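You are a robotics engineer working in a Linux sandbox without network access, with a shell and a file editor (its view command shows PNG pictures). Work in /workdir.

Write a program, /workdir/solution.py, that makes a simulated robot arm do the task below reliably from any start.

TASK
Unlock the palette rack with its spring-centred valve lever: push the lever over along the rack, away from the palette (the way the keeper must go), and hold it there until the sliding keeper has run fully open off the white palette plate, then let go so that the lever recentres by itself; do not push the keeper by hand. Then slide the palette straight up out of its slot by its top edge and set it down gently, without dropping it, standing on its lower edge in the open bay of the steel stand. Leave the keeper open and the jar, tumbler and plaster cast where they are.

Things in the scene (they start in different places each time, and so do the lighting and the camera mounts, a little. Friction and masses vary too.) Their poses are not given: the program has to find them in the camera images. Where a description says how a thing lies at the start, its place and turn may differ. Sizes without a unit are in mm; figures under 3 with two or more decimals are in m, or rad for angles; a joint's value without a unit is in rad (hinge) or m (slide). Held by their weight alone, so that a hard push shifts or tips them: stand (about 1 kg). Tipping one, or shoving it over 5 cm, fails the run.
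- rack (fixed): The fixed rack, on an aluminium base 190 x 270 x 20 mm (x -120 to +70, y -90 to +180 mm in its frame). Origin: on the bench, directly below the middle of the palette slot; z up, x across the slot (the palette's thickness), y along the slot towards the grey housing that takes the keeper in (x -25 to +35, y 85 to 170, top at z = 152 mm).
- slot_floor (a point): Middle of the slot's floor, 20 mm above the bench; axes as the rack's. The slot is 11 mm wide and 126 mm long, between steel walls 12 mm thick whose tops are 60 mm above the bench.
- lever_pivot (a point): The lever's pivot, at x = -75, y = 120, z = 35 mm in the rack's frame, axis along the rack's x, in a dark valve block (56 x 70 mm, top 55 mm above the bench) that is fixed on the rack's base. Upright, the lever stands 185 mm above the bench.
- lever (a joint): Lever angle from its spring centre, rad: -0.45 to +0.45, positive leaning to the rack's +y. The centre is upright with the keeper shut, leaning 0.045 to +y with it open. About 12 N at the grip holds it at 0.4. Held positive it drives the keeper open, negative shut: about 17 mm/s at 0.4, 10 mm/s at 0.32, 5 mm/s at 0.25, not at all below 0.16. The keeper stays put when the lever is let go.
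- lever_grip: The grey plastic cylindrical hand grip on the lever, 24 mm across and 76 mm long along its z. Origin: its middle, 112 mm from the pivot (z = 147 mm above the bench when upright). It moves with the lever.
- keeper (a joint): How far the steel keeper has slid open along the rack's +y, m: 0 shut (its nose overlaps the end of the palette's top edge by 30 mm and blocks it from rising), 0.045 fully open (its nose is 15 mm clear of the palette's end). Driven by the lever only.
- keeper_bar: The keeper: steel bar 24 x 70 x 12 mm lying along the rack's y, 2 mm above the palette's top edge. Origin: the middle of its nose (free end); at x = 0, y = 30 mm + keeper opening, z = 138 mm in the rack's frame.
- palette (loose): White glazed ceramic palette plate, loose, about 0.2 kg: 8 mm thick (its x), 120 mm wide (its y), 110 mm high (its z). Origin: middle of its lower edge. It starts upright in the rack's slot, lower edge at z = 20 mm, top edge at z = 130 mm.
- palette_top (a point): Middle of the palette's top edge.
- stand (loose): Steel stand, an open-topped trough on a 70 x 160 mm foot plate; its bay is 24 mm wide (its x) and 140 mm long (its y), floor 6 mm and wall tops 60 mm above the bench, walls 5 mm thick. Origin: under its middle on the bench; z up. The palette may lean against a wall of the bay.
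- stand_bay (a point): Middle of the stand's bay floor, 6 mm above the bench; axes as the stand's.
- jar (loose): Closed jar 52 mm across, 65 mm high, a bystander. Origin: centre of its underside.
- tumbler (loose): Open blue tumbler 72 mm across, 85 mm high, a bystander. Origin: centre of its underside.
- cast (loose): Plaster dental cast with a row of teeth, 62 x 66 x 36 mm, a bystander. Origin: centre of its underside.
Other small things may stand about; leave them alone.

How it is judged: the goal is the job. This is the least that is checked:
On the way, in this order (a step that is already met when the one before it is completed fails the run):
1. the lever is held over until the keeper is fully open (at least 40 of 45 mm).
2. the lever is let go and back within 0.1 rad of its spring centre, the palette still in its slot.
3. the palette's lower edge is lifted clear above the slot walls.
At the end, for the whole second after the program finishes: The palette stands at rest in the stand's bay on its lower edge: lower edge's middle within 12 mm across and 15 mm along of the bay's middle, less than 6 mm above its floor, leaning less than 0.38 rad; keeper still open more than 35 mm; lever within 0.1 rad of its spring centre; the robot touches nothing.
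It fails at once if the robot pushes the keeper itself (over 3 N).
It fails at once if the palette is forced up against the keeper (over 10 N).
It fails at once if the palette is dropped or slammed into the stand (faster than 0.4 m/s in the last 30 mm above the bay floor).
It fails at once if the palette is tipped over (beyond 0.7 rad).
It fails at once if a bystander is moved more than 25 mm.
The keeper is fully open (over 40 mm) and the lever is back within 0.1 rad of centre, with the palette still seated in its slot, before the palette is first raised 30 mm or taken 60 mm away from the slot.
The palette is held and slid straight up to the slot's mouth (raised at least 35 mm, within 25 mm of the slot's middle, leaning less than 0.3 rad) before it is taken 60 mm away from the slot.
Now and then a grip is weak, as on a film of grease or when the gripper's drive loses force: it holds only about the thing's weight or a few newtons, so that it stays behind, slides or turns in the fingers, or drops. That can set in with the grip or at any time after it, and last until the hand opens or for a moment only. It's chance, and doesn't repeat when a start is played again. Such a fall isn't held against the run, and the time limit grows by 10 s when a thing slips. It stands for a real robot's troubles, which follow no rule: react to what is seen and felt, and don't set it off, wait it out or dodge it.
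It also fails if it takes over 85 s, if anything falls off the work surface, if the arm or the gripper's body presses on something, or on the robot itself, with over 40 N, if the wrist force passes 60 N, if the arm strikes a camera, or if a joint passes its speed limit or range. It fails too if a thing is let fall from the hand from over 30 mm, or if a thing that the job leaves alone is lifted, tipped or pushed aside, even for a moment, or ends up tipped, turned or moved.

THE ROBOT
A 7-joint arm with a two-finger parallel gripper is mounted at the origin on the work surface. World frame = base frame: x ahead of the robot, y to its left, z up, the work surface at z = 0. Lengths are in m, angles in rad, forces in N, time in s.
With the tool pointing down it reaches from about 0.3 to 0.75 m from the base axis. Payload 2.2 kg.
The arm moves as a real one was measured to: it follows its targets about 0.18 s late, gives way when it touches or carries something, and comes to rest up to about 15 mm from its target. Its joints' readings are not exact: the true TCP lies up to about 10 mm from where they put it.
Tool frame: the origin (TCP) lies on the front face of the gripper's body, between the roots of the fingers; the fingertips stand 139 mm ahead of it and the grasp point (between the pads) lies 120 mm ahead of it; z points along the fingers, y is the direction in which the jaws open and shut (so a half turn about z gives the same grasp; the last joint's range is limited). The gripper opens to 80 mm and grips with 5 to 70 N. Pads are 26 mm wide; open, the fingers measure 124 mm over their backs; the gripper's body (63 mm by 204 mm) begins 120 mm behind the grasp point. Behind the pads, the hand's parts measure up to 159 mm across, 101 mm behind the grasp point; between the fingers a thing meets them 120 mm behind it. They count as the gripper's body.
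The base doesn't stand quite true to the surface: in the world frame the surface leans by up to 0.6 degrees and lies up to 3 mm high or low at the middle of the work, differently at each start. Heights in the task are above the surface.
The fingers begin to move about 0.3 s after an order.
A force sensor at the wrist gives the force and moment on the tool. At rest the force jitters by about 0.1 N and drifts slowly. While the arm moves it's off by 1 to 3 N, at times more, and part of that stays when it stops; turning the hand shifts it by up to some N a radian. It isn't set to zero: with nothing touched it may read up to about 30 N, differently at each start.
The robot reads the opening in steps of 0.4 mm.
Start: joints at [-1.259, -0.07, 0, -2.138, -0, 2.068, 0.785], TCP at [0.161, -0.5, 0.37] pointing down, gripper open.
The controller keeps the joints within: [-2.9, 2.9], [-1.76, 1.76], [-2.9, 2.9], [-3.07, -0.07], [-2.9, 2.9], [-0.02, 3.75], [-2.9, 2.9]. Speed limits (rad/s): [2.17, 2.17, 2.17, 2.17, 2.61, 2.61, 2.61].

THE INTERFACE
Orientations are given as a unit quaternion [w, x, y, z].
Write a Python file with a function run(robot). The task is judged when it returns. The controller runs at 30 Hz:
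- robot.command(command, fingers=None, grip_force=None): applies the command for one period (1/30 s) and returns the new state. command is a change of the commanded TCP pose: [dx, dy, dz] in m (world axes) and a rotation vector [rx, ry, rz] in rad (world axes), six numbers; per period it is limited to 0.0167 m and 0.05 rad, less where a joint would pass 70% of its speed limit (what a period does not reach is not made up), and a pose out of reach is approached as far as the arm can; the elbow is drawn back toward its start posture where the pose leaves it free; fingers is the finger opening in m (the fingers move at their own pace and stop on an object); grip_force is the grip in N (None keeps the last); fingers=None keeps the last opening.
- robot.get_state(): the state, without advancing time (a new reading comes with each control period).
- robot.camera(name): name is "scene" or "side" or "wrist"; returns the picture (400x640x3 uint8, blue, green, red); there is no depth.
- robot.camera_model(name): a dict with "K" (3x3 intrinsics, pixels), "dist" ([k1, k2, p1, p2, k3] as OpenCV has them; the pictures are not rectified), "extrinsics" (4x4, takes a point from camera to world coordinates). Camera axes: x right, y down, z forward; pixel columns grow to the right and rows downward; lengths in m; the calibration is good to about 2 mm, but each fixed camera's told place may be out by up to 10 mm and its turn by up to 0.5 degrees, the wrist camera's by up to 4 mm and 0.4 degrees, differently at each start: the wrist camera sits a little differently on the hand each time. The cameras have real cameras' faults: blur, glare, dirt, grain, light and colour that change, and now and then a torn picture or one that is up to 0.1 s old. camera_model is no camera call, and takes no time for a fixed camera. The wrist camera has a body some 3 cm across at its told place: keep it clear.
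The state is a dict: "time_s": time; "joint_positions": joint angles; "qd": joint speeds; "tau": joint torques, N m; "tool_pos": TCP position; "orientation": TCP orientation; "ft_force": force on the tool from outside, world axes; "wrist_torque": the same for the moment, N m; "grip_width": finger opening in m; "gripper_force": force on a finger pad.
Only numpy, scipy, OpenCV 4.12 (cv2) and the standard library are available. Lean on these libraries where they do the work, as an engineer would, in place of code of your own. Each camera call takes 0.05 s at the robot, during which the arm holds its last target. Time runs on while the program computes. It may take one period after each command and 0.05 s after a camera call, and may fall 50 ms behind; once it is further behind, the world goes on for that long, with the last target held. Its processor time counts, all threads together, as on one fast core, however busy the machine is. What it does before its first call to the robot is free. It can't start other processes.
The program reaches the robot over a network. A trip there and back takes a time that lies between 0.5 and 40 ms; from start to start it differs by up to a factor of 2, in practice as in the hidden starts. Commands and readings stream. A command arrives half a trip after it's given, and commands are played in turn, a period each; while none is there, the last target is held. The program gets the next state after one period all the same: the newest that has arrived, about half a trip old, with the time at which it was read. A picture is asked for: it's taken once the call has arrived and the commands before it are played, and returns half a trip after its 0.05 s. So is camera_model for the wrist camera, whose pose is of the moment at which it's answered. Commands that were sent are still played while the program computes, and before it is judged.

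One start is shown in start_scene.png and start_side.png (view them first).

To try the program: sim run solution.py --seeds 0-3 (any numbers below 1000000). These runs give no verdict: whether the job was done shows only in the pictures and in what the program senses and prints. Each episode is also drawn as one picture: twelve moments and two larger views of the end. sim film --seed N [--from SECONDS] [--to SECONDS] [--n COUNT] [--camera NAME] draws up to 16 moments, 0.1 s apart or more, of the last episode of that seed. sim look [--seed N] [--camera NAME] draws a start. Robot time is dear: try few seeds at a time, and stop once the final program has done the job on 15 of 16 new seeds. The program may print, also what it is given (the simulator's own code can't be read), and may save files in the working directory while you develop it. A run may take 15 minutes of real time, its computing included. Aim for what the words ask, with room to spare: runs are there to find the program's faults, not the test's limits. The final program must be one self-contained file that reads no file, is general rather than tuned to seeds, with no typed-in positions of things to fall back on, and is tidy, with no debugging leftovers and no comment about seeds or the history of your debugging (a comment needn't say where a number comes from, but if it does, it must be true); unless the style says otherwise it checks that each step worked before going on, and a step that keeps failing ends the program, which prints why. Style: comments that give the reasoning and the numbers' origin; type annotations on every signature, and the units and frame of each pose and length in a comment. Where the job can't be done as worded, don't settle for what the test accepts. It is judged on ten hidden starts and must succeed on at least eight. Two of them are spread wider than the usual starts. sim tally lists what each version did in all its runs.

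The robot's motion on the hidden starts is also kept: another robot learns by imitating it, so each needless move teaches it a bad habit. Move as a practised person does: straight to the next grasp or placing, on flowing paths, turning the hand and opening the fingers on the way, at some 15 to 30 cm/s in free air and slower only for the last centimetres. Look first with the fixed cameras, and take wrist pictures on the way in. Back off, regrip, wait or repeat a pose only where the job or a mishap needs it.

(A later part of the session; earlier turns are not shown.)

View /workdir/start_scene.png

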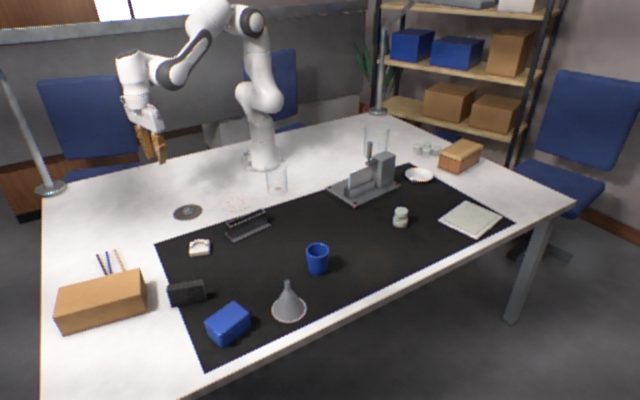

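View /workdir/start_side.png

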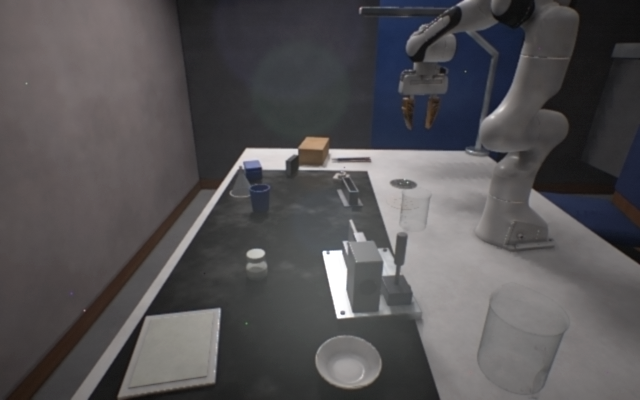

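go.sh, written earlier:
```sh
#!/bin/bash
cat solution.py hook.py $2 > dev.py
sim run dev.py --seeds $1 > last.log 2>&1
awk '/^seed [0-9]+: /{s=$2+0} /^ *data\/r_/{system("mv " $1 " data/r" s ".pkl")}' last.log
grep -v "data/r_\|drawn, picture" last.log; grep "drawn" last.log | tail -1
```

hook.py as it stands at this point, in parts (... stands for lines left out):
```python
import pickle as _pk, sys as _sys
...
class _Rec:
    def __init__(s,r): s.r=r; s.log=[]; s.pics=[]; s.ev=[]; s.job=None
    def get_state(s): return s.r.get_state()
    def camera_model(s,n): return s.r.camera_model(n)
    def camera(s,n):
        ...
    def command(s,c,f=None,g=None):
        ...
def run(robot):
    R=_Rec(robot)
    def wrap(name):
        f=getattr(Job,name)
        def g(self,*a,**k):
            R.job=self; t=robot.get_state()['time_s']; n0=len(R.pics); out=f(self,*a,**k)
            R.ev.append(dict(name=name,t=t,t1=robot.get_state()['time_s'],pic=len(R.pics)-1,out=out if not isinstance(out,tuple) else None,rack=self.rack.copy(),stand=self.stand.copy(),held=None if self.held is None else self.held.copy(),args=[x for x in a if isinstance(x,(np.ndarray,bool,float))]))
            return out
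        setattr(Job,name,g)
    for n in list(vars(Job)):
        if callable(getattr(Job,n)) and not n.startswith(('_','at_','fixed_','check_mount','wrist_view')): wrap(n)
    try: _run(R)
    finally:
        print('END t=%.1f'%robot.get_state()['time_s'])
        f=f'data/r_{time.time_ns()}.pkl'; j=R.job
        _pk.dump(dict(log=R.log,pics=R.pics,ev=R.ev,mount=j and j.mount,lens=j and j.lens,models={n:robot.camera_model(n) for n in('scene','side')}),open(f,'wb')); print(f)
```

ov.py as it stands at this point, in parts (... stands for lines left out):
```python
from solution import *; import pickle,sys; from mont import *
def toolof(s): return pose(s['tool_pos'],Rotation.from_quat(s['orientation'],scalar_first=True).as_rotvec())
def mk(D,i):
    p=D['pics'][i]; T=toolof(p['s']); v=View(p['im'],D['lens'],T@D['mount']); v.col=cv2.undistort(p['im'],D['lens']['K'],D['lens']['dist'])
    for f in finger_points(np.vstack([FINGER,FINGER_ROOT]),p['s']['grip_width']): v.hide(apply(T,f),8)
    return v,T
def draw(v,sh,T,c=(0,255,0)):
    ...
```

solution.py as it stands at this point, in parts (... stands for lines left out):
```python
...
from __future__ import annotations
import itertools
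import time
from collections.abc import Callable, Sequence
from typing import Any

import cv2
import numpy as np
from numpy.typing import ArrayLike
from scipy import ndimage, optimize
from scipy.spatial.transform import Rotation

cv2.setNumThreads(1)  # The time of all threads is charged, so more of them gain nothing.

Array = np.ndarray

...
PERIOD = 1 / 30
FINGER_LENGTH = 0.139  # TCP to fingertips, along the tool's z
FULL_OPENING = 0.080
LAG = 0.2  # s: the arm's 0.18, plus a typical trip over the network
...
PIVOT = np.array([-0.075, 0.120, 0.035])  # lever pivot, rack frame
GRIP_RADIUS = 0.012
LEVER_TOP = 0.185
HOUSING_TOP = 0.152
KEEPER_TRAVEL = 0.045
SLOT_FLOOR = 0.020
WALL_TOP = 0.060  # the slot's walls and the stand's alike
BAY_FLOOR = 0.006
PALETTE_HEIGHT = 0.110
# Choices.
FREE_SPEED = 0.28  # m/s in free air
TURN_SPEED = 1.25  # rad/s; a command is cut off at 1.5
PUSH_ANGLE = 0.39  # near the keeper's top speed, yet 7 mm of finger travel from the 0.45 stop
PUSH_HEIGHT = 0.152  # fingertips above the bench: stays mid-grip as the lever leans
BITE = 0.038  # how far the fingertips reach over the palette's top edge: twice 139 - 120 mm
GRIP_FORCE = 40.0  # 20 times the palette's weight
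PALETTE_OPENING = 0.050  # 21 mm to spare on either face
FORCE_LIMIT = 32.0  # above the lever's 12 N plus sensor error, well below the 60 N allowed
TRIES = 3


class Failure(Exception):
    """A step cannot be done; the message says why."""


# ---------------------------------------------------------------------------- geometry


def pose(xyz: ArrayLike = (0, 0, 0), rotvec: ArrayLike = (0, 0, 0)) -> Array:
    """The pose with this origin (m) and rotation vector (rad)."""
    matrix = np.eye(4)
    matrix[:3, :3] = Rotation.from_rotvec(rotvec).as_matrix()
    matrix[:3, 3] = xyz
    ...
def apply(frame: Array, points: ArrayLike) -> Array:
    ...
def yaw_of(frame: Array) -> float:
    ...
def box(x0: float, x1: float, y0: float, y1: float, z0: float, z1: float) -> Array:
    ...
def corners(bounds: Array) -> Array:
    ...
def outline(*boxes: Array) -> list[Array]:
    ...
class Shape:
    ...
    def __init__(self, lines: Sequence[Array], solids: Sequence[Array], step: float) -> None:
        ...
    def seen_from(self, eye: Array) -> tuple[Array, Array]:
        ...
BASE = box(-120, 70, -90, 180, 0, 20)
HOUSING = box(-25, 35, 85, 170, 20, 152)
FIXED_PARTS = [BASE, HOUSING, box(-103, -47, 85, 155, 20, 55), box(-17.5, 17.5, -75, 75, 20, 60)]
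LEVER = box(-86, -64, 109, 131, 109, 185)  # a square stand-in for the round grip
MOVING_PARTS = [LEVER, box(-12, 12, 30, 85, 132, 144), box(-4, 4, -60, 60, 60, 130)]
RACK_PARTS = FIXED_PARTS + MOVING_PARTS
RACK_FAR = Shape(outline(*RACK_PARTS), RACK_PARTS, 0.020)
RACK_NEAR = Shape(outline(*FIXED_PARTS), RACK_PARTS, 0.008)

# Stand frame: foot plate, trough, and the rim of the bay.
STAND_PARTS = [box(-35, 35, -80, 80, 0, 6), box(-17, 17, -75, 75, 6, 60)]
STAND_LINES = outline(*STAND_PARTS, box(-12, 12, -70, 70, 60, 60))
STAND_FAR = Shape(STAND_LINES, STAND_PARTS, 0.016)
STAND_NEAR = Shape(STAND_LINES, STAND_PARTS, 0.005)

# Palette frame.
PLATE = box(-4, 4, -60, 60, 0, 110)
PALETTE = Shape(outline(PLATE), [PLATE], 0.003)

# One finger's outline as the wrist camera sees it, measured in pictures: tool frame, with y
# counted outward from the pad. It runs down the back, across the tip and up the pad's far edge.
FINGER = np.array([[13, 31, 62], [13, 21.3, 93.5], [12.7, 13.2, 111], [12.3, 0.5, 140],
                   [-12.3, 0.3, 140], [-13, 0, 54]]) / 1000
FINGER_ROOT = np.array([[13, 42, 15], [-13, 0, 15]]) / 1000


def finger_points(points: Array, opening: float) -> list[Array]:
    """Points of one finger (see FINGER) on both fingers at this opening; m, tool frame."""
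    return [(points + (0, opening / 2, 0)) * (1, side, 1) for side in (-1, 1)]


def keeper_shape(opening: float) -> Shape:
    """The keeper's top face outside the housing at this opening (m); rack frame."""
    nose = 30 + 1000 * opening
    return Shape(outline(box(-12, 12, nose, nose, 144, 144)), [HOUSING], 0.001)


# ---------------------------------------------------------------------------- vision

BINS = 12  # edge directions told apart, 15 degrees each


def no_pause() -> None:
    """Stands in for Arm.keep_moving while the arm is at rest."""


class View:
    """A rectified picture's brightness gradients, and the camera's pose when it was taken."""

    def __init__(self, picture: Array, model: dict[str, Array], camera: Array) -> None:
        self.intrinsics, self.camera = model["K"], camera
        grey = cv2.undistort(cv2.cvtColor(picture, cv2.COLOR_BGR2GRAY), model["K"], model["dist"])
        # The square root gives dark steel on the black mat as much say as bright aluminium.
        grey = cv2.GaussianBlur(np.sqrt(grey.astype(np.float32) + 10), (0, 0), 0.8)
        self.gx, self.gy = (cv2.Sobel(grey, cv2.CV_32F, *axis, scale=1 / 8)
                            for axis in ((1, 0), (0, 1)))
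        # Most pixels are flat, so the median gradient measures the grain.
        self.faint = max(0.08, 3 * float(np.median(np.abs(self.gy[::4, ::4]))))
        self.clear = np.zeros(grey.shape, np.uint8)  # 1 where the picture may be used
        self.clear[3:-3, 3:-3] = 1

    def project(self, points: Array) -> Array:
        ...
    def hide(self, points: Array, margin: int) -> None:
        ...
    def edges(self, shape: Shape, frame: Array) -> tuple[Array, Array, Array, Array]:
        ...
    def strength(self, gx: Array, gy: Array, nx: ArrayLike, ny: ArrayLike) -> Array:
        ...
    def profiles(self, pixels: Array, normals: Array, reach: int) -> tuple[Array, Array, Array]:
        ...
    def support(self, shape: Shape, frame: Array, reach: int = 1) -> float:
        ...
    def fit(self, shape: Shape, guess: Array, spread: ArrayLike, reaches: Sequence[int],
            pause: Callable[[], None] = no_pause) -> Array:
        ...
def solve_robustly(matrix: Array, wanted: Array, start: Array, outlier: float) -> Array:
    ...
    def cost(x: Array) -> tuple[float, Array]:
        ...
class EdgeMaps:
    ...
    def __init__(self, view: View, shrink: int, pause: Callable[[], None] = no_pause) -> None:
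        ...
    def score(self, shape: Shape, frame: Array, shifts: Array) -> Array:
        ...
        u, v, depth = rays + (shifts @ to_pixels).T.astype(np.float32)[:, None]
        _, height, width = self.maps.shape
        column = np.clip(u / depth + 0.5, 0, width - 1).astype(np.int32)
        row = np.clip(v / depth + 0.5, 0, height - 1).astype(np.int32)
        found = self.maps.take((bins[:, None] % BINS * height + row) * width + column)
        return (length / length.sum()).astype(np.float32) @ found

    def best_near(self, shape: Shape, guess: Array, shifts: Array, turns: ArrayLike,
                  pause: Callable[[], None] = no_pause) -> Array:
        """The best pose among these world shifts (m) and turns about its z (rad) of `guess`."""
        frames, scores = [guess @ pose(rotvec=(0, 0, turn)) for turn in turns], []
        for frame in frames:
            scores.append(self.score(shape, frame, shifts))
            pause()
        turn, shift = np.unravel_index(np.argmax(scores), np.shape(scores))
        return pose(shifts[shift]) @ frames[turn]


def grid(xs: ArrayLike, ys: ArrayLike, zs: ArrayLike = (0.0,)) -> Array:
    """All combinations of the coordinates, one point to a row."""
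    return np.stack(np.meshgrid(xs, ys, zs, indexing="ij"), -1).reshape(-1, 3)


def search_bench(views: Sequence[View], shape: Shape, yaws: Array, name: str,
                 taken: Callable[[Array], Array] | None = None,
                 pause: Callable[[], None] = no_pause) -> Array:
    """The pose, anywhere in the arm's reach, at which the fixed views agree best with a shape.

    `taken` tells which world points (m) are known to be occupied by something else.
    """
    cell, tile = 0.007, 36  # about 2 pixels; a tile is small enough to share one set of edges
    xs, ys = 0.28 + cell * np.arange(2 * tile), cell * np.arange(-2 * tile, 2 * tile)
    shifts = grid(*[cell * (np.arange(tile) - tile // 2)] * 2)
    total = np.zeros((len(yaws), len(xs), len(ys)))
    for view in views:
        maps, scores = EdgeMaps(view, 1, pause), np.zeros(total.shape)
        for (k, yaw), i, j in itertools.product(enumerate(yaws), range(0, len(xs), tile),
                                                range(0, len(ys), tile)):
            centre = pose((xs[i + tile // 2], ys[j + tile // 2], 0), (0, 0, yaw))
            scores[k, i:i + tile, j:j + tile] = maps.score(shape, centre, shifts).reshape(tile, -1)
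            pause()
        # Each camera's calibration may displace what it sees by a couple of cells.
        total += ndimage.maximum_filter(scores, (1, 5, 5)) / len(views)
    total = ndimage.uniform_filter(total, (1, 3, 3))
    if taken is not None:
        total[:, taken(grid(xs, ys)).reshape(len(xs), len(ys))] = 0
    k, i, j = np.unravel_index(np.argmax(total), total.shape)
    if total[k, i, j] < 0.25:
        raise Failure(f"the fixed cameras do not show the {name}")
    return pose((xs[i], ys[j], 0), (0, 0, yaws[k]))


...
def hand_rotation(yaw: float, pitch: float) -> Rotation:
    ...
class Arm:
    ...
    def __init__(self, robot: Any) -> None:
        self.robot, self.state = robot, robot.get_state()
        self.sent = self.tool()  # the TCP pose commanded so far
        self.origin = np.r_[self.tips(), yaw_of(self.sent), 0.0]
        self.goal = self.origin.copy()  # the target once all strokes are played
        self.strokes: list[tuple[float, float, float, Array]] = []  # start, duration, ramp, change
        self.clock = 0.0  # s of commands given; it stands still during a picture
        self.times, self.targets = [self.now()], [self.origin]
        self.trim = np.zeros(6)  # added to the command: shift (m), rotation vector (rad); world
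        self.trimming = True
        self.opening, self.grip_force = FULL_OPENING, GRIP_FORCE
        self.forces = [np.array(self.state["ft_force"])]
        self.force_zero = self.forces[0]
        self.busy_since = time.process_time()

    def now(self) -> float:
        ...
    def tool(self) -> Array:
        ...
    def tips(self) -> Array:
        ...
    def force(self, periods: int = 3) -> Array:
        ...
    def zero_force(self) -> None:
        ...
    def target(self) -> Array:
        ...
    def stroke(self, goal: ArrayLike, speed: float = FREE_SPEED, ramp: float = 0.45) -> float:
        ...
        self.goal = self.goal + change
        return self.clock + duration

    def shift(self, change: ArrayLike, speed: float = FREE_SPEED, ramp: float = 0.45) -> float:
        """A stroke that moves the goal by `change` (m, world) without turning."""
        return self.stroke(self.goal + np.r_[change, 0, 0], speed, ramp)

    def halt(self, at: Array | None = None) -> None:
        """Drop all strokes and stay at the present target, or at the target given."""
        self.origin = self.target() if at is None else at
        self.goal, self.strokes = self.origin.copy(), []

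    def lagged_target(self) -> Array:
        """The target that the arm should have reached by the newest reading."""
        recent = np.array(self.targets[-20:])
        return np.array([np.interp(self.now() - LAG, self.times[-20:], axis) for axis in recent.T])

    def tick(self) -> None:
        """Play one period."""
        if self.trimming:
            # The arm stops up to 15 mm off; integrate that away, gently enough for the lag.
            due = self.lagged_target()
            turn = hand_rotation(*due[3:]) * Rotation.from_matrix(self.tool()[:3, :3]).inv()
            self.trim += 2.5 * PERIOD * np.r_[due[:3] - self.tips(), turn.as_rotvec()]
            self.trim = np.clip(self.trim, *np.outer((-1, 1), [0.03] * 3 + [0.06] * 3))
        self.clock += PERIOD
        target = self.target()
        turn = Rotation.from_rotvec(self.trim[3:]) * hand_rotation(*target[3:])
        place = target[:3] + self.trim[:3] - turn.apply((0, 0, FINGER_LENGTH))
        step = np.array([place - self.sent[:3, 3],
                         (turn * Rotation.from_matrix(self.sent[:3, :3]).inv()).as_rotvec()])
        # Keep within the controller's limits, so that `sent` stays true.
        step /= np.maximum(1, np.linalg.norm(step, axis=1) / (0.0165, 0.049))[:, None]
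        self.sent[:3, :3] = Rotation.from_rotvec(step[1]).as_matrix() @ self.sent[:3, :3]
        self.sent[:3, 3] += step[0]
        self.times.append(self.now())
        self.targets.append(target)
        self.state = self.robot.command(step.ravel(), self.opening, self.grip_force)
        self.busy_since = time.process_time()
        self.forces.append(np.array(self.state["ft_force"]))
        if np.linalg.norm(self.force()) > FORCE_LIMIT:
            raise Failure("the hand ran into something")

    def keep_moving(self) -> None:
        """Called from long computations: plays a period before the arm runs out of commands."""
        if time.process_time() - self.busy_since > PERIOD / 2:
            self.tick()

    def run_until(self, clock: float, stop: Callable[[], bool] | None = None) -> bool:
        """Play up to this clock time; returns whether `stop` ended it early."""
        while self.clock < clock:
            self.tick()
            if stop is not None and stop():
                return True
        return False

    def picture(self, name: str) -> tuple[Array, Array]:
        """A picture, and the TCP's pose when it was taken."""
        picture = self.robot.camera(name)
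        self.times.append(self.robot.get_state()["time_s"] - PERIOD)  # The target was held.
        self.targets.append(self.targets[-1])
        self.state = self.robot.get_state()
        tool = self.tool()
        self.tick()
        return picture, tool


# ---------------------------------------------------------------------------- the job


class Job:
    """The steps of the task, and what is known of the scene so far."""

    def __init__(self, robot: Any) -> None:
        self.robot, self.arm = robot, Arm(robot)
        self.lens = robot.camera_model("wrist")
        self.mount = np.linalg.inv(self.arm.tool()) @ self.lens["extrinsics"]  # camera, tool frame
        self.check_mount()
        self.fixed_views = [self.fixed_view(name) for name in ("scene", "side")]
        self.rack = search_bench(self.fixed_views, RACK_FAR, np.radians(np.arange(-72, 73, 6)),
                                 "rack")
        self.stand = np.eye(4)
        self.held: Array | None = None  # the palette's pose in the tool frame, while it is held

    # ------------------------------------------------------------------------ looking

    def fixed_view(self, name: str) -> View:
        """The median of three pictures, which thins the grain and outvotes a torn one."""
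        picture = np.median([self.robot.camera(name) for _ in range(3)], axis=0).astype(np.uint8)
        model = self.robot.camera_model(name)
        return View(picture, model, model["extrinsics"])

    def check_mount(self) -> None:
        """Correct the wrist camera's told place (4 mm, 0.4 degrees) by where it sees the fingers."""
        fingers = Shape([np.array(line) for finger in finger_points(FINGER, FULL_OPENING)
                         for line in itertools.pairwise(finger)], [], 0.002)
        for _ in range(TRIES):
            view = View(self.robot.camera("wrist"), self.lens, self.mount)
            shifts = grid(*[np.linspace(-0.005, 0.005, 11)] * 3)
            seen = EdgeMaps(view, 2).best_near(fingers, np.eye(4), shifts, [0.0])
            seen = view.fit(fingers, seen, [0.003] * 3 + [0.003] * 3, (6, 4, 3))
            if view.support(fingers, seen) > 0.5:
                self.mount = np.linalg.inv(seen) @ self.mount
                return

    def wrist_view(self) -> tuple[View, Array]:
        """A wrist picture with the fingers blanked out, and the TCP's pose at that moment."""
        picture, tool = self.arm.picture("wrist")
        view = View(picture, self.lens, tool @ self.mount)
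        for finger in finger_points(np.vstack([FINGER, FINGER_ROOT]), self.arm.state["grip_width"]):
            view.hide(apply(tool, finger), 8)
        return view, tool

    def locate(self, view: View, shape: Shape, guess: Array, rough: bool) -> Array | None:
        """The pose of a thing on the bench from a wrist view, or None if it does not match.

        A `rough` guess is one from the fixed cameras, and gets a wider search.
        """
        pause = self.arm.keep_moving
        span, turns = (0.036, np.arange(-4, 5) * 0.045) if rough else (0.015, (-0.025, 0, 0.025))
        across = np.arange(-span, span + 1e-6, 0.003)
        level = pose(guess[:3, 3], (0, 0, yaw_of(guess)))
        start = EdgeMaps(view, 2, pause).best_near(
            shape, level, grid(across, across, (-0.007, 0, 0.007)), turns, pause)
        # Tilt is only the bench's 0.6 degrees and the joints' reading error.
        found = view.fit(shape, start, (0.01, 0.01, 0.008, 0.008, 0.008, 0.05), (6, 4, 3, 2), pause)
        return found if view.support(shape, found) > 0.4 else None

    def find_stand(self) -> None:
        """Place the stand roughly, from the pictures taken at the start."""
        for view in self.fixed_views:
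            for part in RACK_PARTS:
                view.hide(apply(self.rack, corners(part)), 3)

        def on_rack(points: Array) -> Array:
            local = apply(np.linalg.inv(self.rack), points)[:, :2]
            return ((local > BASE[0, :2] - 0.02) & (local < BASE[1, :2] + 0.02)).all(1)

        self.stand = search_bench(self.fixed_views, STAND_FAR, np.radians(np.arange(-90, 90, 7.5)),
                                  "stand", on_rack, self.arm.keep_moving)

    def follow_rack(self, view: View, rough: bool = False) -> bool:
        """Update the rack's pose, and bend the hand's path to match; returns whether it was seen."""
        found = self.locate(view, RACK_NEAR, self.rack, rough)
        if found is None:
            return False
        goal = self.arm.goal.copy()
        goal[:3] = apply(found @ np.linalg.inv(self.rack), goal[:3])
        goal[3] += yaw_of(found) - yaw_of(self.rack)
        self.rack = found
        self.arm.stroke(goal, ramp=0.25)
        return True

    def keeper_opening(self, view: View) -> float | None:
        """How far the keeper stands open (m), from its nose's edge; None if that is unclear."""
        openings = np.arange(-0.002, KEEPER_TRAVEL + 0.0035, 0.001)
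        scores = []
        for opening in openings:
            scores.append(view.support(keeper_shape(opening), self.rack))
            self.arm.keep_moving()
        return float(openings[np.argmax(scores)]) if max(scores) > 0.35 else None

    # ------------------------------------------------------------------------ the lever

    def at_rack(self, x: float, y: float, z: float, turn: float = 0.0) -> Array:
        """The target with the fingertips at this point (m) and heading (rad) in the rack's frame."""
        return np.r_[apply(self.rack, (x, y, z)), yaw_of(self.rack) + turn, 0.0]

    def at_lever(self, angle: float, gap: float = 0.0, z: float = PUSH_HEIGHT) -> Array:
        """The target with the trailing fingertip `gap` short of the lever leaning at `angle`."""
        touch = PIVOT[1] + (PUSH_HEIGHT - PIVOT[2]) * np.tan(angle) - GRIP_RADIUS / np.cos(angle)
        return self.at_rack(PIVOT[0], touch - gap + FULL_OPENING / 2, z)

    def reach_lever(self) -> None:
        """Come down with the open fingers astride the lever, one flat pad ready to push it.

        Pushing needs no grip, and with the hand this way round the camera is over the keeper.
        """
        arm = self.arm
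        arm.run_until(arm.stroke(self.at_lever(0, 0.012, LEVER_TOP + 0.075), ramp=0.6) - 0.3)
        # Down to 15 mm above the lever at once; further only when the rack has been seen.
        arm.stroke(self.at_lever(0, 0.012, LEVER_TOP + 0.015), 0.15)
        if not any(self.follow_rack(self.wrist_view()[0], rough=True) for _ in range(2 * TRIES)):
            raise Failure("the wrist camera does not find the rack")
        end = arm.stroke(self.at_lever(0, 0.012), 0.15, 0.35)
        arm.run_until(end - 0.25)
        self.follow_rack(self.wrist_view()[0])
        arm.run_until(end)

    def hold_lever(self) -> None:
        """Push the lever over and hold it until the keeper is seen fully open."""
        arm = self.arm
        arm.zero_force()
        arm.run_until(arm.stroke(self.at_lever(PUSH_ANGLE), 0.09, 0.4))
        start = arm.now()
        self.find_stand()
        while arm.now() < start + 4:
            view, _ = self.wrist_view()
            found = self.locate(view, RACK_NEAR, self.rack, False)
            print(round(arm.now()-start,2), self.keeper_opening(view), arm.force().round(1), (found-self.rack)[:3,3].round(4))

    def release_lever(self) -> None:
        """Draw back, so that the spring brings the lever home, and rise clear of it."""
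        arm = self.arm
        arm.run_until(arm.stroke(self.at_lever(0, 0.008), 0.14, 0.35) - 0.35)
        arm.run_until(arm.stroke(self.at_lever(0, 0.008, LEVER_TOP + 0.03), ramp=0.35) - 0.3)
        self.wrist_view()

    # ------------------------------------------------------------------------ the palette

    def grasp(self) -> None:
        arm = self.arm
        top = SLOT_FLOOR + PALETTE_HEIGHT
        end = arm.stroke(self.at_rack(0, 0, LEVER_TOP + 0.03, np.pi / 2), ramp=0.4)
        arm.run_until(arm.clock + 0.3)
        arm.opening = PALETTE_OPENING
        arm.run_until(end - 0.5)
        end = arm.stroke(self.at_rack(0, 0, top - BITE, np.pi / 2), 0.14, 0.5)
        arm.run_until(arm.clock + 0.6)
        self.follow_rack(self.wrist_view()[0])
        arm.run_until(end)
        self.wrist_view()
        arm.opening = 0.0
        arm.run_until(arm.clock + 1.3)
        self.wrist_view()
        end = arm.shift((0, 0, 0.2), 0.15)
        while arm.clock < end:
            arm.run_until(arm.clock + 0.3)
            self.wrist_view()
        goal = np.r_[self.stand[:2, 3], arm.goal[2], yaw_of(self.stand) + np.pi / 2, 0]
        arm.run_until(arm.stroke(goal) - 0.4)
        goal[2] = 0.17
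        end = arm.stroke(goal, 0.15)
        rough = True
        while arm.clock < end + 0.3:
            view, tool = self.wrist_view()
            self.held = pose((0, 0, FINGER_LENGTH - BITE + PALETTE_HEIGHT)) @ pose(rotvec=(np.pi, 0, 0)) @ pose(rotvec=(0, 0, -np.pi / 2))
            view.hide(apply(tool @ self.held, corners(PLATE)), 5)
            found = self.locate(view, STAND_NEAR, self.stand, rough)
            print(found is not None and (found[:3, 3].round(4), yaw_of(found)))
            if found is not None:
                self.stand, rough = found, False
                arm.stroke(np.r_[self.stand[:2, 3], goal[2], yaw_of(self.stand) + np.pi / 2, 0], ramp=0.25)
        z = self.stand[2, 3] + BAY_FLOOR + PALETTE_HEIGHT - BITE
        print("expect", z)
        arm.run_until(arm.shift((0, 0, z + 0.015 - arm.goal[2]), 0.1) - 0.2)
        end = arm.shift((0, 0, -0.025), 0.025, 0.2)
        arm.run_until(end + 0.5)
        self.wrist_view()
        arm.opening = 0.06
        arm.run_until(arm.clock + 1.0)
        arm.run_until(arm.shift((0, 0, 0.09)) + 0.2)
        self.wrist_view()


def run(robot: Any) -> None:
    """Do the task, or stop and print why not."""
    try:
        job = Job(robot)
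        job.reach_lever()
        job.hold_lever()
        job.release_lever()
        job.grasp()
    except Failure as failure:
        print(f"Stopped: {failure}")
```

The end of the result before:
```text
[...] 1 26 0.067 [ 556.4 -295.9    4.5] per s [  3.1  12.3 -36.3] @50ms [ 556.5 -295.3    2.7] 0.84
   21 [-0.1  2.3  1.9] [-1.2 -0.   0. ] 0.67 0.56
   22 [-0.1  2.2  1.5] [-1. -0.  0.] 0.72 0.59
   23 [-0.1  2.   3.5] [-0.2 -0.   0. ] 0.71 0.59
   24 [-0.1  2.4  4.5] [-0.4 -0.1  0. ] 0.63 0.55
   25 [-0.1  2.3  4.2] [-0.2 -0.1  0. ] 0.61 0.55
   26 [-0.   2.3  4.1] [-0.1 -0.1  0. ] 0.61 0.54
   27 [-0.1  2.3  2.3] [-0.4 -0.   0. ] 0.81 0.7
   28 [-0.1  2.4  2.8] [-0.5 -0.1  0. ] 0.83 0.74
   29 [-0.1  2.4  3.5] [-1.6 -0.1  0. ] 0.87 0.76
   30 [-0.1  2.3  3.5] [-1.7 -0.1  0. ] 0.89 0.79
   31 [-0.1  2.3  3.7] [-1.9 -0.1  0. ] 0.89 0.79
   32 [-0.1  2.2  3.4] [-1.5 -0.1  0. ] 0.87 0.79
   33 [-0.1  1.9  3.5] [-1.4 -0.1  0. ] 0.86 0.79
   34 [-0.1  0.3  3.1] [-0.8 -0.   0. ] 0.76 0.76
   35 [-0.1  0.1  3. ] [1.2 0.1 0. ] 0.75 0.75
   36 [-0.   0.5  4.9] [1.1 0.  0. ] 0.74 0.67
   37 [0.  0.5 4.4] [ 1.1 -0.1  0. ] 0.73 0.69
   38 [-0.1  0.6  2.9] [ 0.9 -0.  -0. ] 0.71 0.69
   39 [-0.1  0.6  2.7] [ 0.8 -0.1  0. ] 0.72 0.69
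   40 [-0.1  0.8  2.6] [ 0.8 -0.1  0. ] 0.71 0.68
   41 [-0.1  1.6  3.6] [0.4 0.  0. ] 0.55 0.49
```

```bash
cd /workdir; python3 - <<'E'
s=open('solution.py').read()
def rep(a,b):
    global s
    assert s.count(a)==1,(s.count(a),a)
    s=s.replace(a,b)
def between(a,b,new):
    global s
    i=s.index(a); j=s.index(b,i) if b else len(s)
    s=s[:i]+new+s[j:]
rep("from scipy import ndimage, optimize","from scipy import ndimage, optimize, signal")
rep("PALETTE_OPENING = 0.050  # 21 mm to spare on either face","PALETTE_OPENING = 0.046  # 19 mm to spare on either face")
rep("""# Palette frame.
PLATE = box(-4, 4, -60, 60, 0, 110)
""","""# Palette frame: the task's axes, but with the origin in the middle of the top edge.
PLATE = box(-4, 4, -60, 60, -110, 0)
""")
between("def keeper_shape","# ---------------------------------------------------------------------------- vision",'''# Rim of the grip's top, 150 mm from the pivot; lever frame (origin at the pivot, z along it).
LEVER_CAP = Shape([np.array(line) for line in itertools.pairwise(
    (GRIP_RADIUS * np.cos(a), GRIP_RADIUS * np.sin(a), 0.150)
    for a in np.linspace(0, 2 * np.pi, 25))], [], 0.003)


''')
rep("""        grey = cv2.undistort(cv2.cvtColor(picture, cv2.COLOR_BGR2GRAY), model["K"], model["dist"])
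""","""        grey = cv2.undistort(picture, model["K"], model["dist"])
""")
rep('''"""A rectified picture's brightness gradients, and the camera's pose when it was taken."""''','''"""A grey picture's gradients, rectified, and the camera's pose when it was taken."""''')
rep("""        self.gx, self.gy = (cv2.Sobel(grey""","""        self.grey = grey
        self.gx, self.gy = (cv2.Sobel(grey""")
rep('''def no_pause() -> None:''','''def take_picture(robot: Any, name: str) -> Array:
    """A grey picture from the named camera."""
    return cv2.cvtColor(robot.camera(name), cv2.COLOR_BGR2GRAY)


def no_pause() -> None:''')
between("    def best_near","def grid",'''    def best(self, shape: Shape, frames: Sequence[Array], shifts: Array,
             pause: Callable[[], None] = no_pause) -> Array:
        """The best pose among these poses, each moved by each world shift (m)."""
        scores = []
        for frame in frames:
            scores.append(self.score(shape, frame, shifts))
            pause()
        which, shift = np.unravel_index(np.argmax(scores), np.shape(scores))
        return pose(shifts[shift]) @ frames[which]


''')
rep("""yaws: Array, name: str,
""","""name: str, yaws: Array, cell: float,
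""")
rep("""    `taken` tells which world points (m) are known to be occupied by something else.
""","""    The search covers `yaws` (rad) and a grid of `cell` (m; 7 mm is about 2 pixels). `taken`
    tells which world points (m) are known to be occupied by something else.
""")
rep("""    cell, tile = 0.007, 36  # about 2 pixels; a tile is small enough to share one set of edges
""","""    tile = round(0.25 / cell)  # Within 25 cm a camera sees much the same edges of a thing.
""")
rep("""        self.trimming = True
""","""        self.trim_along = np.eye(3)  # projects onto the world directions that may be trimmed
""")
rep("""        self.forces = [np.array(self.state["ft_force"])]
""","""        self.forces = [np.array(self.state["ft_force"])]
        self.heights = [self.tips()[2]]
        self.watch: Callable[[], None] = no_pause  # run every period; raises if something is amiss
""")
between("        if self.trimming:","        step = np.array([place","""        # The arm is soft and sticks up to 15 mm off its target. Feed the error back: with a gain
        # under 1 and an integrator this slow, the loop stays stable in spite of the lag.
        due = self.lagged_target()
        twist = hand_rotation(*due[3:]) * Rotation.from_matrix(self.tool()[:3, :3]).inv()
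        error = np.r_[due[:3] - self.tips(), twist.as_rotvec()]
        self.trim += 3.0 * PERIOD * np.r_[self.trim_along @ error[:3], error[3:]]
        self.trim = np.clip(self.trim, *np.outer((-1, 1), [0.035] * 3 + [0.06] * 3))
        offset = self.trim + 0.7 * error
        self.clock += PERIOD
        target = self.target()
        turn = Rotation.from_rotvec(offset[3:]) * hand_rotation(*target[3:])
        place = target[:3] + offset[:3] - turn.apply((0, 0, FINGER_LENGTH))
""")
rep("""            raise Failure("the hand ran into something")
""","""            raise Failure("the hand ran into something")
        self.watch()
""")
rep("""        self.forces.append(np.array(self.state["ft_force"]))
""","""        self.forces.append(np.array(self.state["ft_force"]))
        self.heights.append(self.tips()[2])
""")
rep("> PERIOD / 2:","> 0.7 * PERIOD:")
between("    def picture(self","# ---------------------------------------------------------------------------- the job",'''    def picture(self) -> tuple[Array, Array]:
        """A wrist picture, and the TCP's pose when it was taken."""
        asked, before = self.now(), self.tool()
        picture = take_picture(self.robot, "wrist")
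        self.state = self.robot.get_state()
        self.times.append(self.now() - PERIOD)  # The target was held meanwhile.
        self.targets.append(self.targets[-1])
        # The picture dates from the start of the call's 0.05 s: interpolate the pose for then.
        share = 1 - 0.05 / max(self.now() - asked, 0.05)
        moved = np.linalg.inv(before) @ self.tool()
        turn = Rotation.from_matrix(moved[:3, :3]).as_rotvec()
        self.tick()
        return picture, before @ pose(share * moved[:3, 3], share * turn)


''')
rep('''# ---------------------------------------------------------------------------- geometry
''','''class Slipped(Exception):
    """The palette has left the fingers."""


# ---------------------------------------------------------------------------- geometry
''')
between("class Job:",None,'''class Job:
    """The steps of the task, and what is known of the scene so far."""

    def __init__(self, robot: Any) -> None:
        self.robot, self.arm = robot, Arm(robot)
        self.lens = robot.camera_model("wrist")
        self.mount = np.linalg.inv(self.arm.tool()) @ self.lens["extrinsics"]  # camera, tool frame
        self.check_mount()
        self.fixed_views = [self.fixed_view(name) for name in ("scene", "side")]
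        # Beyond 72 degrees the last joint could not serve both the lever and the palette.
        self.rack = search_bench(self.fixed_views, RACK_FAR, "rack",
                                 np.radians(np.arange(-72, 73, 8)), 0.0105)
        self.stand: Array | None = None
        self.held: Array | None = None  # the palette's pose in the tool frame, while it is held

    # ------------------------------------------------------------------------ looking

    def fixed_view(self, name: str) -> View:
        """The median of three pictures, which thins the grain and outvotes a torn one."""
        picture = np.median([take_picture(self.robot, name) for _ in range(3)], axis=0)
        model = self.robot.camera_model(name)
        return View(picture, model, model["extrinsics"])

    def check_mount(self) -> None:
        """Correct the wrist camera's told place, up to 4 mm out, by where it sees the fingers.

        If they cannot be made out the told place stands: it leaves less to spare, but will do.
        """
        fingers = Shape([np.array(line) for finger in finger_points(FINGER, FULL_OPENING)
                         for line in itertools.pairwise(finger)], [], 0.002)
        shifts = grid(*[np.linspace(-0.005, 0.005, 11)] * 3)
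        for _ in range(TRIES):
            view = View(take_picture(self.robot, "wrist"), self.lens, self.mount)
            seen = EdgeMaps(view, 2).best(fingers, [np.eye(4)], shifts)
            seen = view.fit(fingers, seen, [0.003] * 6, (6, 4, 3))
            if view.support(fingers, seen) > 0.6:
                self.mount = np.linalg.inv(seen) @ self.mount
                return

    def wrist_view(self) -> View:
        """A wrist picture with the fingers blanked out."""
        picture, tool = self.arm.picture()
        view = View(picture, self.lens, tool @ self.mount)
        for finger in finger_points(np.vstack([FINGER, FINGER_ROOT]), self.arm.state["grip_width"]):
            view.hide(apply(tool, finger), 8)
        return view

    def locate(self, view: View, shape: Shape, guess: Array, rough: bool,
               height: float | None = None) -> Array | None:
        """The pose of a thing on the bench from a wrist view, or None if it does not match.

        A `rough` guess gets a search wide enough for the fixed cameras' errors. `height` is the
        bench's (m, world), if known; the arm's and the bench's errors put it within 13 mm of 0.
        """
        pause = self.arm.keep_moving
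        span, turns = (0.039, np.arange(-4, 5) * 0.045) if rough else (0.015, (-0.025, 0, 0.025))
        across = np.arange(-span, span + 1e-6, 0.003)
        heights, doubt = ((-0.008, 0, 0.008), 0.008) if height is None else ((height,), 0.003)
        frames = [pose((*guess[:2, 3], 0), (0, 0, yaw_of(guess) + turn)) for turn in turns]
        start = EdgeMaps(view, 2, pause).best(shape, frames, grid(across, across, heights), pause)
        # Tilt is only the bench's 0.6 degrees and the joints' reading error.
        found = view.fit(shape, start, (0.01, 0.01, doubt, 0.008, 0.008, 0.05), (6, 4, 3, 2), pause)
        return found if view.support(shape, found) > 0.4 else None

    def find_stand(self) -> Array:
        """The stand's rough pose, from the pictures taken at the start."""
        for view, part in itertools.product(self.fixed_views, RACK_PARTS):
            view.hide(apply(self.rack, corners(part)), 3)

        def on_rack(points: Array) -> Array:
            local = apply(np.linalg.inv(self.rack), points)[:, :2]
            return ((local > BASE[0, :2] - 0.02) & (local < BASE[1, :2] + 0.02)).all(1)

        # The stand looks the same after a half turn; these yaws keep the hand near its grasp's.
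        yaws = np.radians(np.arange(-90, 90, 7.5))
        return search_bench(self.fixed_views, STAND_FAR, "stand", yaws, 0.007, on_rack,
                            self.arm.keep_moving)

    def follow_rack(self, view: View, rough: bool = False, height: float | None = None) -> bool:
        """Update the rack's pose and bend the hand's path to match; returns whether it was seen."""
        found = self.locate(view, RACK_NEAR, self.rack, rough, height)
        if found is None:
            return False
        if height is not None:
            found[2, 3] = height  # A stale picture taken on the way down would spoil it.
        goal = self.arm.goal.copy()
        goal[:3] = apply(found @ np.linalg.inv(self.rack), goal[:3])
        goal[3] += yaw_of(found) - yaw_of(self.rack)
        self.rack = found
        self.arm.stroke(goal, ramp=0.25)
        return True

    def keeper_opening(self, view: View) -> float | None:
        """How far the keeper stands open (m), from the line of its nose; None if that is unclear."""
        openings = np.arange(-0.004, KEEPER_TRAVEL + 0.004, 0.0005)  # short of the housing's edge
        across = np.linspace(-0.010, 0.010, 21)
        pixels = view.project(apply(self.rack, grid(across, 0.030 + openings, [0.144])))
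        strip = ndimage.map_coordinates(view.grey, pixels.T[::-1], order=1, mode="nearest")
        # The median across the 24 mm bar ignores the end of the 8 mm palette beneath it.
        steps = np.abs(np.median(np.gradient(strip.reshape(len(across), -1), axis=1), axis=0))
        peaks, _ = signal.find_peaks(steps, height=max(0.04, 4 * np.median(steps)))
        return float(openings[peaks[np.argmax(steps[peaks])]]) if len(peaks) else None

    def lever_angle(self, view: View) -> float | None:
        """The lever's lean (rad), from the top of its grip; None if that is unclear."""
        rack = self.locate(view, RACK_NEAR, self.rack, False, self.rack[2, 3])
        if rack is None:
            return None
        angles, scores = np.arange(-0.1, 0.46, 0.015), []
        for angle in angles:
            scores.append(view.support(LEVER_CAP, rack @ pose(PIVOT, (-angle, 0, 0)), 3))
            self.arm.keep_moving()
        return float(angles[np.argmax(scores)]) if max(scores) > 0.4 else None

    def follow_palette(self, view: View) -> None:
        """Update the palette's pose in the hand if it has clearly slid or turned."""
        pause, tool = self.arm.keep_moving, view.camera @ np.linalg.inv(self.mount)
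        believed = tool @ self.held
        spread = (0.0005, 0.004, 0.008, 0.06, 0.005, 0.005)  # It can only move between the pads.
        stayed = view.fit(PALETTE, believed, spread, (5, 3, 2), pause)
        # A turn is about the pads, half the bite below the top edge.
        pads = pose((0, 0, -BITE / 2))
        frames = [believed @ pads @ pose(rotvec=(turn, 0, 0)) @ np.linalg.inv(pads)
                  for turn in np.arange(-0.4, 0.41, 0.05)]
        slides = grid([0], (-0.004, 0, 0.004), np.arange(-BITE, 0.005, 0.004)) @ believed[:3, :3].T
        moved = EdgeMaps(view, 2, pause).best(PALETTE, frames, slides, pause)
        moved = view.fit(PALETTE, moved, spread, (5, 3, 2), pause)
        # Other edges lie close by, so a move must match better than staying put.
        seen = max(stayed, moved, key=lambda f: view.support(PALETTE, f) + 0.08 * (f is stayed))
        lower_edge = (0, 0, -PALETTE_HEIGHT)
        change = np.linalg.norm(apply(seen, lower_edge) - apply(believed, lower_edge))
        print("   hand", round(self.arm.now(),2), (1000*(np.linalg.inv(believed)@seen)[:3,3]).round(1), round(1000*change), round(view.support(PALETTE, seen),2), seen is stayed)
        # Held still, the palette's fitted place scatters by about 5 mm.
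        if change > 0.009 and view.support(PALETTE, seen) > 0.55:
            self.held = np.linalg.inv(tool) @ seen
            self.arm.grip_force = 70.0
            print(f"The palette has moved {1000 * change:.0f} mm in the fingers.")

    # ------------------------------------------------------------------------ the lever

    def at_rack(self, x: float, y: float, z: float, turn: float = 0.0) -> Array:
        """The target with the fingertips at this point (m) and heading (rad) in the rack's frame."""
        return np.r_[apply(self.rack, (x, y, z)), yaw_of(self.rack) + turn, 0.0]

    def at_lever(self, angle: float, gap: float = 0.0, z: float = PUSH_HEIGHT) -> Array:
        """The target with the trailing fingertip `gap` (m) short of the lever leaning at `angle`."""
        touch = PIVOT[1] + (PUSH_HEIGHT - PIVOT[2]) * np.tan(angle) - GRIP_RADIUS / np.cos(angle)
        return self.at_rack(PIVOT[0], touch - gap + FULL_OPENING / 2, z)

    def reach_lever(self) -> None:
        """Come down with the open fingers astride the lever, one flat pad ready to push it.

        Pushing needs no grip, and with the hand this way round the camera is over the keeper.
        """
        arm, gap = self.arm, 0.016
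        arm.opening = FULL_OPENING
        arm.run_until(arm.stroke(self.at_lever(0, gap, LEVER_TOP + 0.075), ramp=0.6) - 0.25)
        # Down to 20 mm above the lever at once; further only when the rack has been seen.
        arm.stroke(self.at_lever(0, gap, LEVER_TOP + 0.02), 0.12)
        if not any(self.follow_rack(self.wrist_view(), rough=True) for _ in range(2 * TRIES)):
            raise Failure("the wrist camera does not find the rack")
        end = arm.stroke(self.at_lever(0, gap), 0.12, 0.4)
        arm.run_until(end - 0.45)
        self.follow_rack(self.wrist_view(), rough=True)
        arm.run_until(end - 0.1)

    def hold_lever(self) -> None:
        """Push the lever over and hold it until the keeper is seen fully open."""
        arm = self.arm
        arm.zero_force()
        # Trim against the spring only: across it, the trim would wind up against friction.
        arm.trim_along = np.outer(self.rack[:3, 1], self.rack[:3, 1])
        arm.run_until(arm.stroke(self.at_lever(PUSH_ANGLE), 0.09, 0.4) + LAG)
        if -arm.force() @ self.rack[:3, 1] < 3:  # The spring pushes back with about 10 N.
            raise Failure("the finger does not feel the lever")
        deadline = arm.now() + 5.0  # enough even at 10 mm/s
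        self.follow_rack(self.wrist_view())  # At rest, this is the sharpest fix of all.
        if self.stand is None:
            self.stand = self.find_stand()  # The wait is the time for this long search.
        seen_open = 0
        # Two sightings of 42 mm, and the time it takes to draw back, bring it to its end stop.
        while seen_open < 2 and arm.now() < deadline:
            arm.run_until(arm.clock + 0.1)
            opening = self.keeper_opening(self.wrist_view())
            seen_open = seen_open + 1 if opening is not None and opening >= 0.042 else 0

    def release_lever(self) -> View:
        """Draw back, so that the spring brings the lever home, and rise; returns a view of it."""
        arm = self.arm
        arm.trim_along = np.eye(3)
        arm.run_until(arm.stroke(self.at_lever(0, 0.010), 0.14, 0.35) - 0.3)
        arm.run_until(arm.stroke(self.at_lever(0, 0.010, LEVER_TOP + 0.03), ramp=0.35) - 0.25)
        arm.stroke(self.at_rack(0, 0, LEVER_TOP + 0.03, np.pi / 2))
        arm.run_until(arm.clock + 0.25)
        return self.wrist_view()

    def check_lever(self, view: View) -> None:
        """Stop if the lever is seen, time after time, 0.1 rad or more off its centre of 0.045."""
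        for _ in range(TRIES):
            angle = self.lever_angle(view)
            if angle is None or abs(angle - 0.045) < 0.1:
                return
            view = self.wrist_view()
        raise Failure("the lever does not spring back")

    def unlock(self) -> None:
        """Work the lever until the keeper is open; ends on the way down to the palette."""
        for _ in range(TRIES):
            self.reach_lever()
            self.hold_lever()
            self.check_lever(self.release_lever())
            self.arm.opening = PALETTE_OPENING
            if self.reach_palette():
                return
            self.arm.run_until(self.arm.stroke(self.at_rack(0, 0, LEVER_TOP + 0.03, np.pi / 2)))
        raise Failure("the keeper does not open fully")

    # ------------------------------------------------------------------------ the palette

    def reach_palette(self) -> bool:
        """Head down to the palette, looking on the way; returns False if the keeper is not open."""
        arm = self.arm
        arm.run_until(arm.finish() - 0.45)
        arm.stroke(self.at_rack(0, 0, SLOT_FLOOR + PALETTE_HEIGHT - BITE, np.pi / 2), 0.14, 0.5)
        arm.run_until(arm.clock + 0.5)
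        for _ in range(TRIES):
            view = self.wrist_view()
            if self.follow_rack(view, height=self.rack[2, 3]):
                opening = self.keeper_opening(view)
                if opening is None or opening > 0.040:
                    return True
        return False

    def grasp(self) -> bool:
        """Close on the palette's top edge; returns whether it is held firmly."""
        arm = self.arm
        arm.run_until(arm.finish() - 0.15)  # The fingers start 0.3 s late, as the arm arrives.
        arm.opening, arm.grip_force = 0.0, GRIP_FORCE
        firm = arm.run_until(arm.clock + 1.5, lambda: arm.state["gripper_force"] > GRIP_FORCE / 2)
        arm.run_until(arm.clock + 0.1)
        if not firm or not 0.003 < arm.state["grip_width"] < 0.012:
            return False
        # The pads square and centre the palette; only its height and reach in them are its own.
        top = apply(np.linalg.inv(arm.tool()) @ self.rack, (0, 0, SLOT_FLOOR + PALETTE_HEIGHT))
        self.held = pose((top[0], 0, top[2]), np.pi * np.array([1, 1, 0]) / np.sqrt(2))
        arm.zero_force()
        arm.watch = self.watch_grip
        return True

    def watch_grip(self) -> None:
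        """Raise Slipped once the pads, 6 mm apart on the palette, have closed on nothing."""
        if self.arm.state["grip_width"] < 0.003:
            raise Slipped

    def let_go(self) -> None:
        """Open the fingers, and wait until they are well off the palette."""
        arm = self.arm
        arm.watch, self.held, arm.opening = no_pause, None, PALETTE_OPENING
        if not arm.run_until(arm.clock + 1.5, lambda: arm.state["grip_width"] > 0.022):
            raise Failure("the fingers do not open")

    def over_bay(self, height: float) -> Array:
        """The target that hangs the palette upright, its lower edge `height` (m) over the bench."""
        # The hand tips to undo any turn of the palette between the pads.
        yaw, pitch = yaw_of(self.stand) + np.pi / 2, np.arcsin(self.held[0, 2])
        below = apply(self.held, (0, 0, -PALETTE_HEIGHT)) - (0, 0, FINGER_LENGTH)
        tips = apply(self.stand, (0, 0, height)) - hand_rotation(yaw, pitch).apply(below)
        return np.r_[tips, yaw, pitch]

    def carry_height(self) -> float:
        """How high (m) the palette's lower edge must travel on the straight way to the stand."""
        # The tumbler is 85 mm high; all that is passed gets a margin for a slide of a whole bite.
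        tallest = 0.095
        stand = np.linalg.inv(self.rack) @ self.stand
        ends = np.outer(np.linspace(-0.06, 0.06, 7), (0, 1, 0))
        swept = np.linspace(ends, apply(stand, ends), 40).reshape(-1, 3)[:, :2]
        for part in (HOUSING, LEVER, box(-12, 12, 95, 96, 132, 144)):
            if ((swept > part[0, :2] - 0.03) & (swept < part[1, :2] + 0.03)).all(1).any():
                tallest = max(tallest, part[1, 2])
        return tallest + BITE + 0.007

    def lift(self, height: float) -> None:
        """Slide the palette straight up until its lower edge nears `height` (m over the bench)."""
        arm = self.arm
        # A soft start: a jerk would add to the load on the grip.
        end = arm.shift((height - SLOT_FLOOR) * self.rack[:3, 2], 0.18, 0.6)
        arm.run_until(arm.clock + 0.55)
        self.follow_palette(self.wrist_view())
        arm.run_until(end - 0.45)

    def take_palette(self, height: float) -> None:
        """Grasp and lift the palette, trying again if it stays behind or falls back in its slot."""
        arm = self.arm
        for _ in range(TRIES + 1):
            try:
                if self.grasp():
                    self.lift(height)
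                    return
                print("No firm grip on the palette; gripping again.")
            except Slipped:
                print("The palette slipped out of the fingers; gripping again.")
            arm.watch = no_pause
            arm.brake()
            self.let_go()
            arm.stroke(self.at_rack(0, 0, SLOT_FLOOR + PALETTE_HEIGHT - BITE, np.pi / 2), 0.12)
        raise Failure("the palette cannot be drawn out of its slot")

    def follow_stand(self, rough: bool) -> float:
        """Look at stand and palette, and bend the path; returns how far (m) the aim has moved."""
        arm, view = self.arm, self.wrist_view()
        palette = view.camera @ np.linalg.inv(self.mount) @ self.held
        before, clear = self.over_bay(0), view.clear.copy()
        view.hide(apply(palette, corners(PLATE)), 4)
        found = self.locate(view, STAND_NEAR, self.stand, rough, self.rack[2, 3])
        if found is None:
            return np.inf
        self.stand = found
        change = self.over_bay(0) - before
        arm.stroke(arm.goal + change, ramp=0.25)
        before, view.clear = self.over_bay(0), clear
        self.follow_palette(view)
        arm.stroke(arm.goal + self.over_bay(0) - before, ramp=0.25)
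        return float(np.linalg.norm(change[:2]))

    def aim_at_bay(self) -> None:
        """Come down to just above the bay, looking until two pictures agree on where it is."""
        self.arm.stroke(self.over_bay(WALL_TOP + 0.022), 0.12, 0.5)
        self.arm.run_until(self.arm.clock + 0.15)
        moved = self.follow_stand(rough=True)
        for _ in range(2 * TRIES):
            seen = np.isfinite(moved)
            moved = self.follow_stand(rough=moved > 0.03)
            if seen and moved < 0.005:
                return
        raise Failure("the wrist camera does not find the stand")

    def off_bay(self) -> Array:
        """Where the palette's lower edge is now; m, stand frame."""
        return apply(np.linalg.inv(self.stand) @ self.arm.tool() @ self.held,
                     (0, 0, -PALETTE_HEIGHT))

    def lower_into_bay(self) -> bool:
        """Lower the palette until it rests; returns False if that is on a wall, not the floor."""
        arm = self.arm
        # The bay leaves 8 mm to either side and 10 mm at either end: use no more than half.
        arm.run_until(arm.finish() - 0.45)
        arm.run_until(arm.clock + 2, lambda: (np.abs(self.off_bay()[:2]) < (0.003, 0.005)).all())
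        arm.zero_force()

        def touched() -> bool:
            # The sensor errs by 3 N in motion, so a light touch counts only if the arm has stalled.
            stalled = arm.heights[-5] - arm.heights[-1] < 0.001
            return arm.force()[2] > (3.5 if stalled else 7.0)

        end = arm.stroke(self.over_bay(BAY_FLOOR + 0.010), 0.09, 0.4)
        landed = arm.run_until(end - 0.4, touched)
        if not landed:
            # Feel for the floor, at most until the fingertips would meet the walls' tops.
            depth = arm.goal[2] - self.stand[2, 3] - WALL_TOP
            arm.run_until(arm.shift((0, 0, -depth), 0.03, 0.4) + 2 * LAG, touched)
        arm.halt(np.r_[arm.goal[:2], arm.tips()[2], arm.goal[3:]])
        arm.trim_along = np.zeros((3, 3))
        print("   landed", (1000*self.off_bay()).round(1), arm.force().round(1))
        # The walls are 54 mm above the floor; an unseen slide cannot be more than the bite.
        return self.off_bay()[2] < BAY_FLOOR + BITE + 0.005

    def place_palette(self, height: float) -> None:
        """Carry the palette over at `height` (m above the bench) and stand it in the bay."""
        arm = self.arm
        self.stand[2, 3] = self.rack[2, 3]
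        arm.run_until(arm.stroke(self.over_bay(height), ramp=0.55) - 0.4)
        for _ in range(TRIES):
            self.aim_at_bay()
            if self.lower_into_bay():
                return
            print("The palette met the stand's rim; aiming again.")
            arm.trim_along = np.eye(3)
        raise Failure("the palette does not go into the bay")

    def withdraw(self) -> None:
        """Let go, rise clear of the palette, and look that it stands in the bay."""
        arm = self.arm
        self.let_go()
        arm.trim_along = np.eye(3)
        arm.run_until(arm.shift((0, 0, 0.085), 0.2) + LAG)
        leans = [self.stand @ pose((0, 0, BAY_FLOOR), (0, lean, 0)) @ pose((0, 0, PALETTE_HEIGHT))
                 for lean in np.arange(-0.3, 0.31, 0.03)]
        shifts = grid(*[np.arange(-0.008, 0.0081, 0.002)] * 2) @ self.stand[:3, :3].T
        for _ in range(TRIES):
            view = self.wrist_view()
            seen = EdgeMaps(view, 2).best(PALETTE, leans, shifts)
            seen = view.fit(PALETTE, seen, (0.003, 0.003, 0.002, 0.01, 0.03, 0.03), (4, 3, 2))
            print("   final", (1000*apply(np.linalg.inv(self.stand)@seen,[(0,0,0),(0,0,-.11)])).round(1).tolist(), round(view.support(PALETTE, seen),2))
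            if view.support(PALETTE, seen) > 0.4:
                print("The palette stands in the bay.")
                return
        raise Failure("the palette cannot be made out in the bay")

    def do(self) -> None:
        """The whole task."""
        self.unlock()
        height = self.carry_height()
        self.take_palette(height)
        try:
            self.place_palette(height)
        except Slipped:
            print("The palette fell from the fingers on the way.")
            self.arm.watch = no_pause
            self.arm.brake()
        self.withdraw()


def run(robot: Any) -> None:
    """Do the task, or stop and print why not."""
    try:
        Job(robot).do()
    except Failure as failure:
        print(f"Stopped: {failure}.")
''')
rep('''    def halt(self, at: Array | None = None) -> None:
        """Drop all strokes and stay at the present target, or at the target given."""
        self.origin = self.target() if at is None else at
        self.goal, self.strokes = self.origin.copy(), []
''','''    def finish(self) -> float:
        """The clock time at which the last stroke ends."""
        return max([self.clock] + [start + duration for start, duration, _, _ in self.strokes])

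    def halt(self, target: Array | None = None) -> None:
        """Drop all strokes and stay at the target given, or else at the present one."""
        self.origin = self.target() if target is None else target
        self.goal, self.strokes = self.origin.copy(), []
''')
s=s.replace("arm.brake()","arm.halt()")
open('solution.py','w').write(s)
h=open('hook.py').read()
h=h.replace("stand=self.stand.copy()","stand=None if self.stand is None else self.stand.copy()").replace("('_','at_',","('_','at_','over_','off_','watch_',")
h=h.replace("        print('END","        print('   keeper',[None if e['out'] is None else round(e['out']*1000,1) for e in R.ev if e['name']=='keeper_opening'],'lever',[e['out'] and round(e['out'],3) for e in R.ev if e['name']=='lever_angle'],'miss',sum(e['out'] is None for e in R.ev if e['name']=='locate'))\n        print('END")
open('hook.py','w').write(h)
o=open('ov.py').read()
o=o.replace("v=View(p['im'],D['lens'],T@D['mount'])","T0=toolof(p['s0']); sh=1-.05/max(p['s']['time_s']-p['s0']['time_s'],.05); mv=np.linalg.inv(T0)@T; T=T0@pose(sh*mv[:3,3],sh*Rotation.from_matrix(mv[:3,:3]).as_rotvec()); v=View(cv2.cvtColor(p['im'],6),D['lens'],T@D['mount'])")
open('ov.py','w').write(o)
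E
./go.sh 2-4
```

```text
seed 2: ran (23.12 s, 0.67 s of it while the program computed)
  peaks (forces smoothed over 0.04 s; joint_speed as a share of its limit): {'wrist_N': 9.64, 'joint_speed': 0.61}
  printed:
       hand 14.97 [ 0.  -2.2  2.2] 3 0.78 True
       hand 17.57 [-0.1 -2.1  2.7] 3 0.68 True
       hand 17.77 [-0.  -2.1  3. ] 3 0.78 True
       landed [1.2 1.3 4.6] [-1.3  1.7  5. ]
       final [[-0.9, -1.3, 116.1], [2.2, -1.1, 6.2]] 0.85
    The palette stands in the bay.
       keeper [43.5, 43.5, 43.5] lever [0.035] miss 0
    END t=21.8
seed 3: ran (21.28 s, 0.68 s of it while the program computed)
  peaks (forces smoothed over 0.04 s; joint_speed as a share of its limit): {'wrist_N': 10.72, 'joint_speed': 0.58}
  printed:
       hand 13.4 [-0.3 -0.1  6. ] 6 0.74 True
       hand 15.9 [-0.3 -0.2  7. ] 7 0.82 True
       hand 16.1 [-0.3 -0.2  7.1] 7 0.8 True
       landed [ 2.3 -1.9  8.9] [ 0.2 -0.9  3.8]
       final [[12.4, 8.2, 115.7], [9.5, 8.2, 5.8]] 0.81
    The palette stands in the bay.
       keeper [35.5, 38.0, 41.0, 47.5, 47.5, 46.5] lever [0.05] miss 0
    END t=20.0
seed 4: ran (33.79 s, 1.22 s of it while the program computed)
  peaks (forces smoothed over 0.04 s; joint_speed as a share of its limit): {'wrist_N': 10.14, 'joint_speed': 0.6}
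  printed:
    Stopped: the keeper does not open fully.
       keeper [38.5, 42.0, 45.0, 45.0, 40.0, 39.5, 39.5, 45.0, 45.0, 39.0, 39.0, 38.5, 44.0, 45.0, 34.0, 38.5, 38.5] lever [0.035, 0.035, 0.035] miss 0
    END t=32.4
3 run
seed 4 drawn, picture: /workdir/pics/film_27_4.png
```

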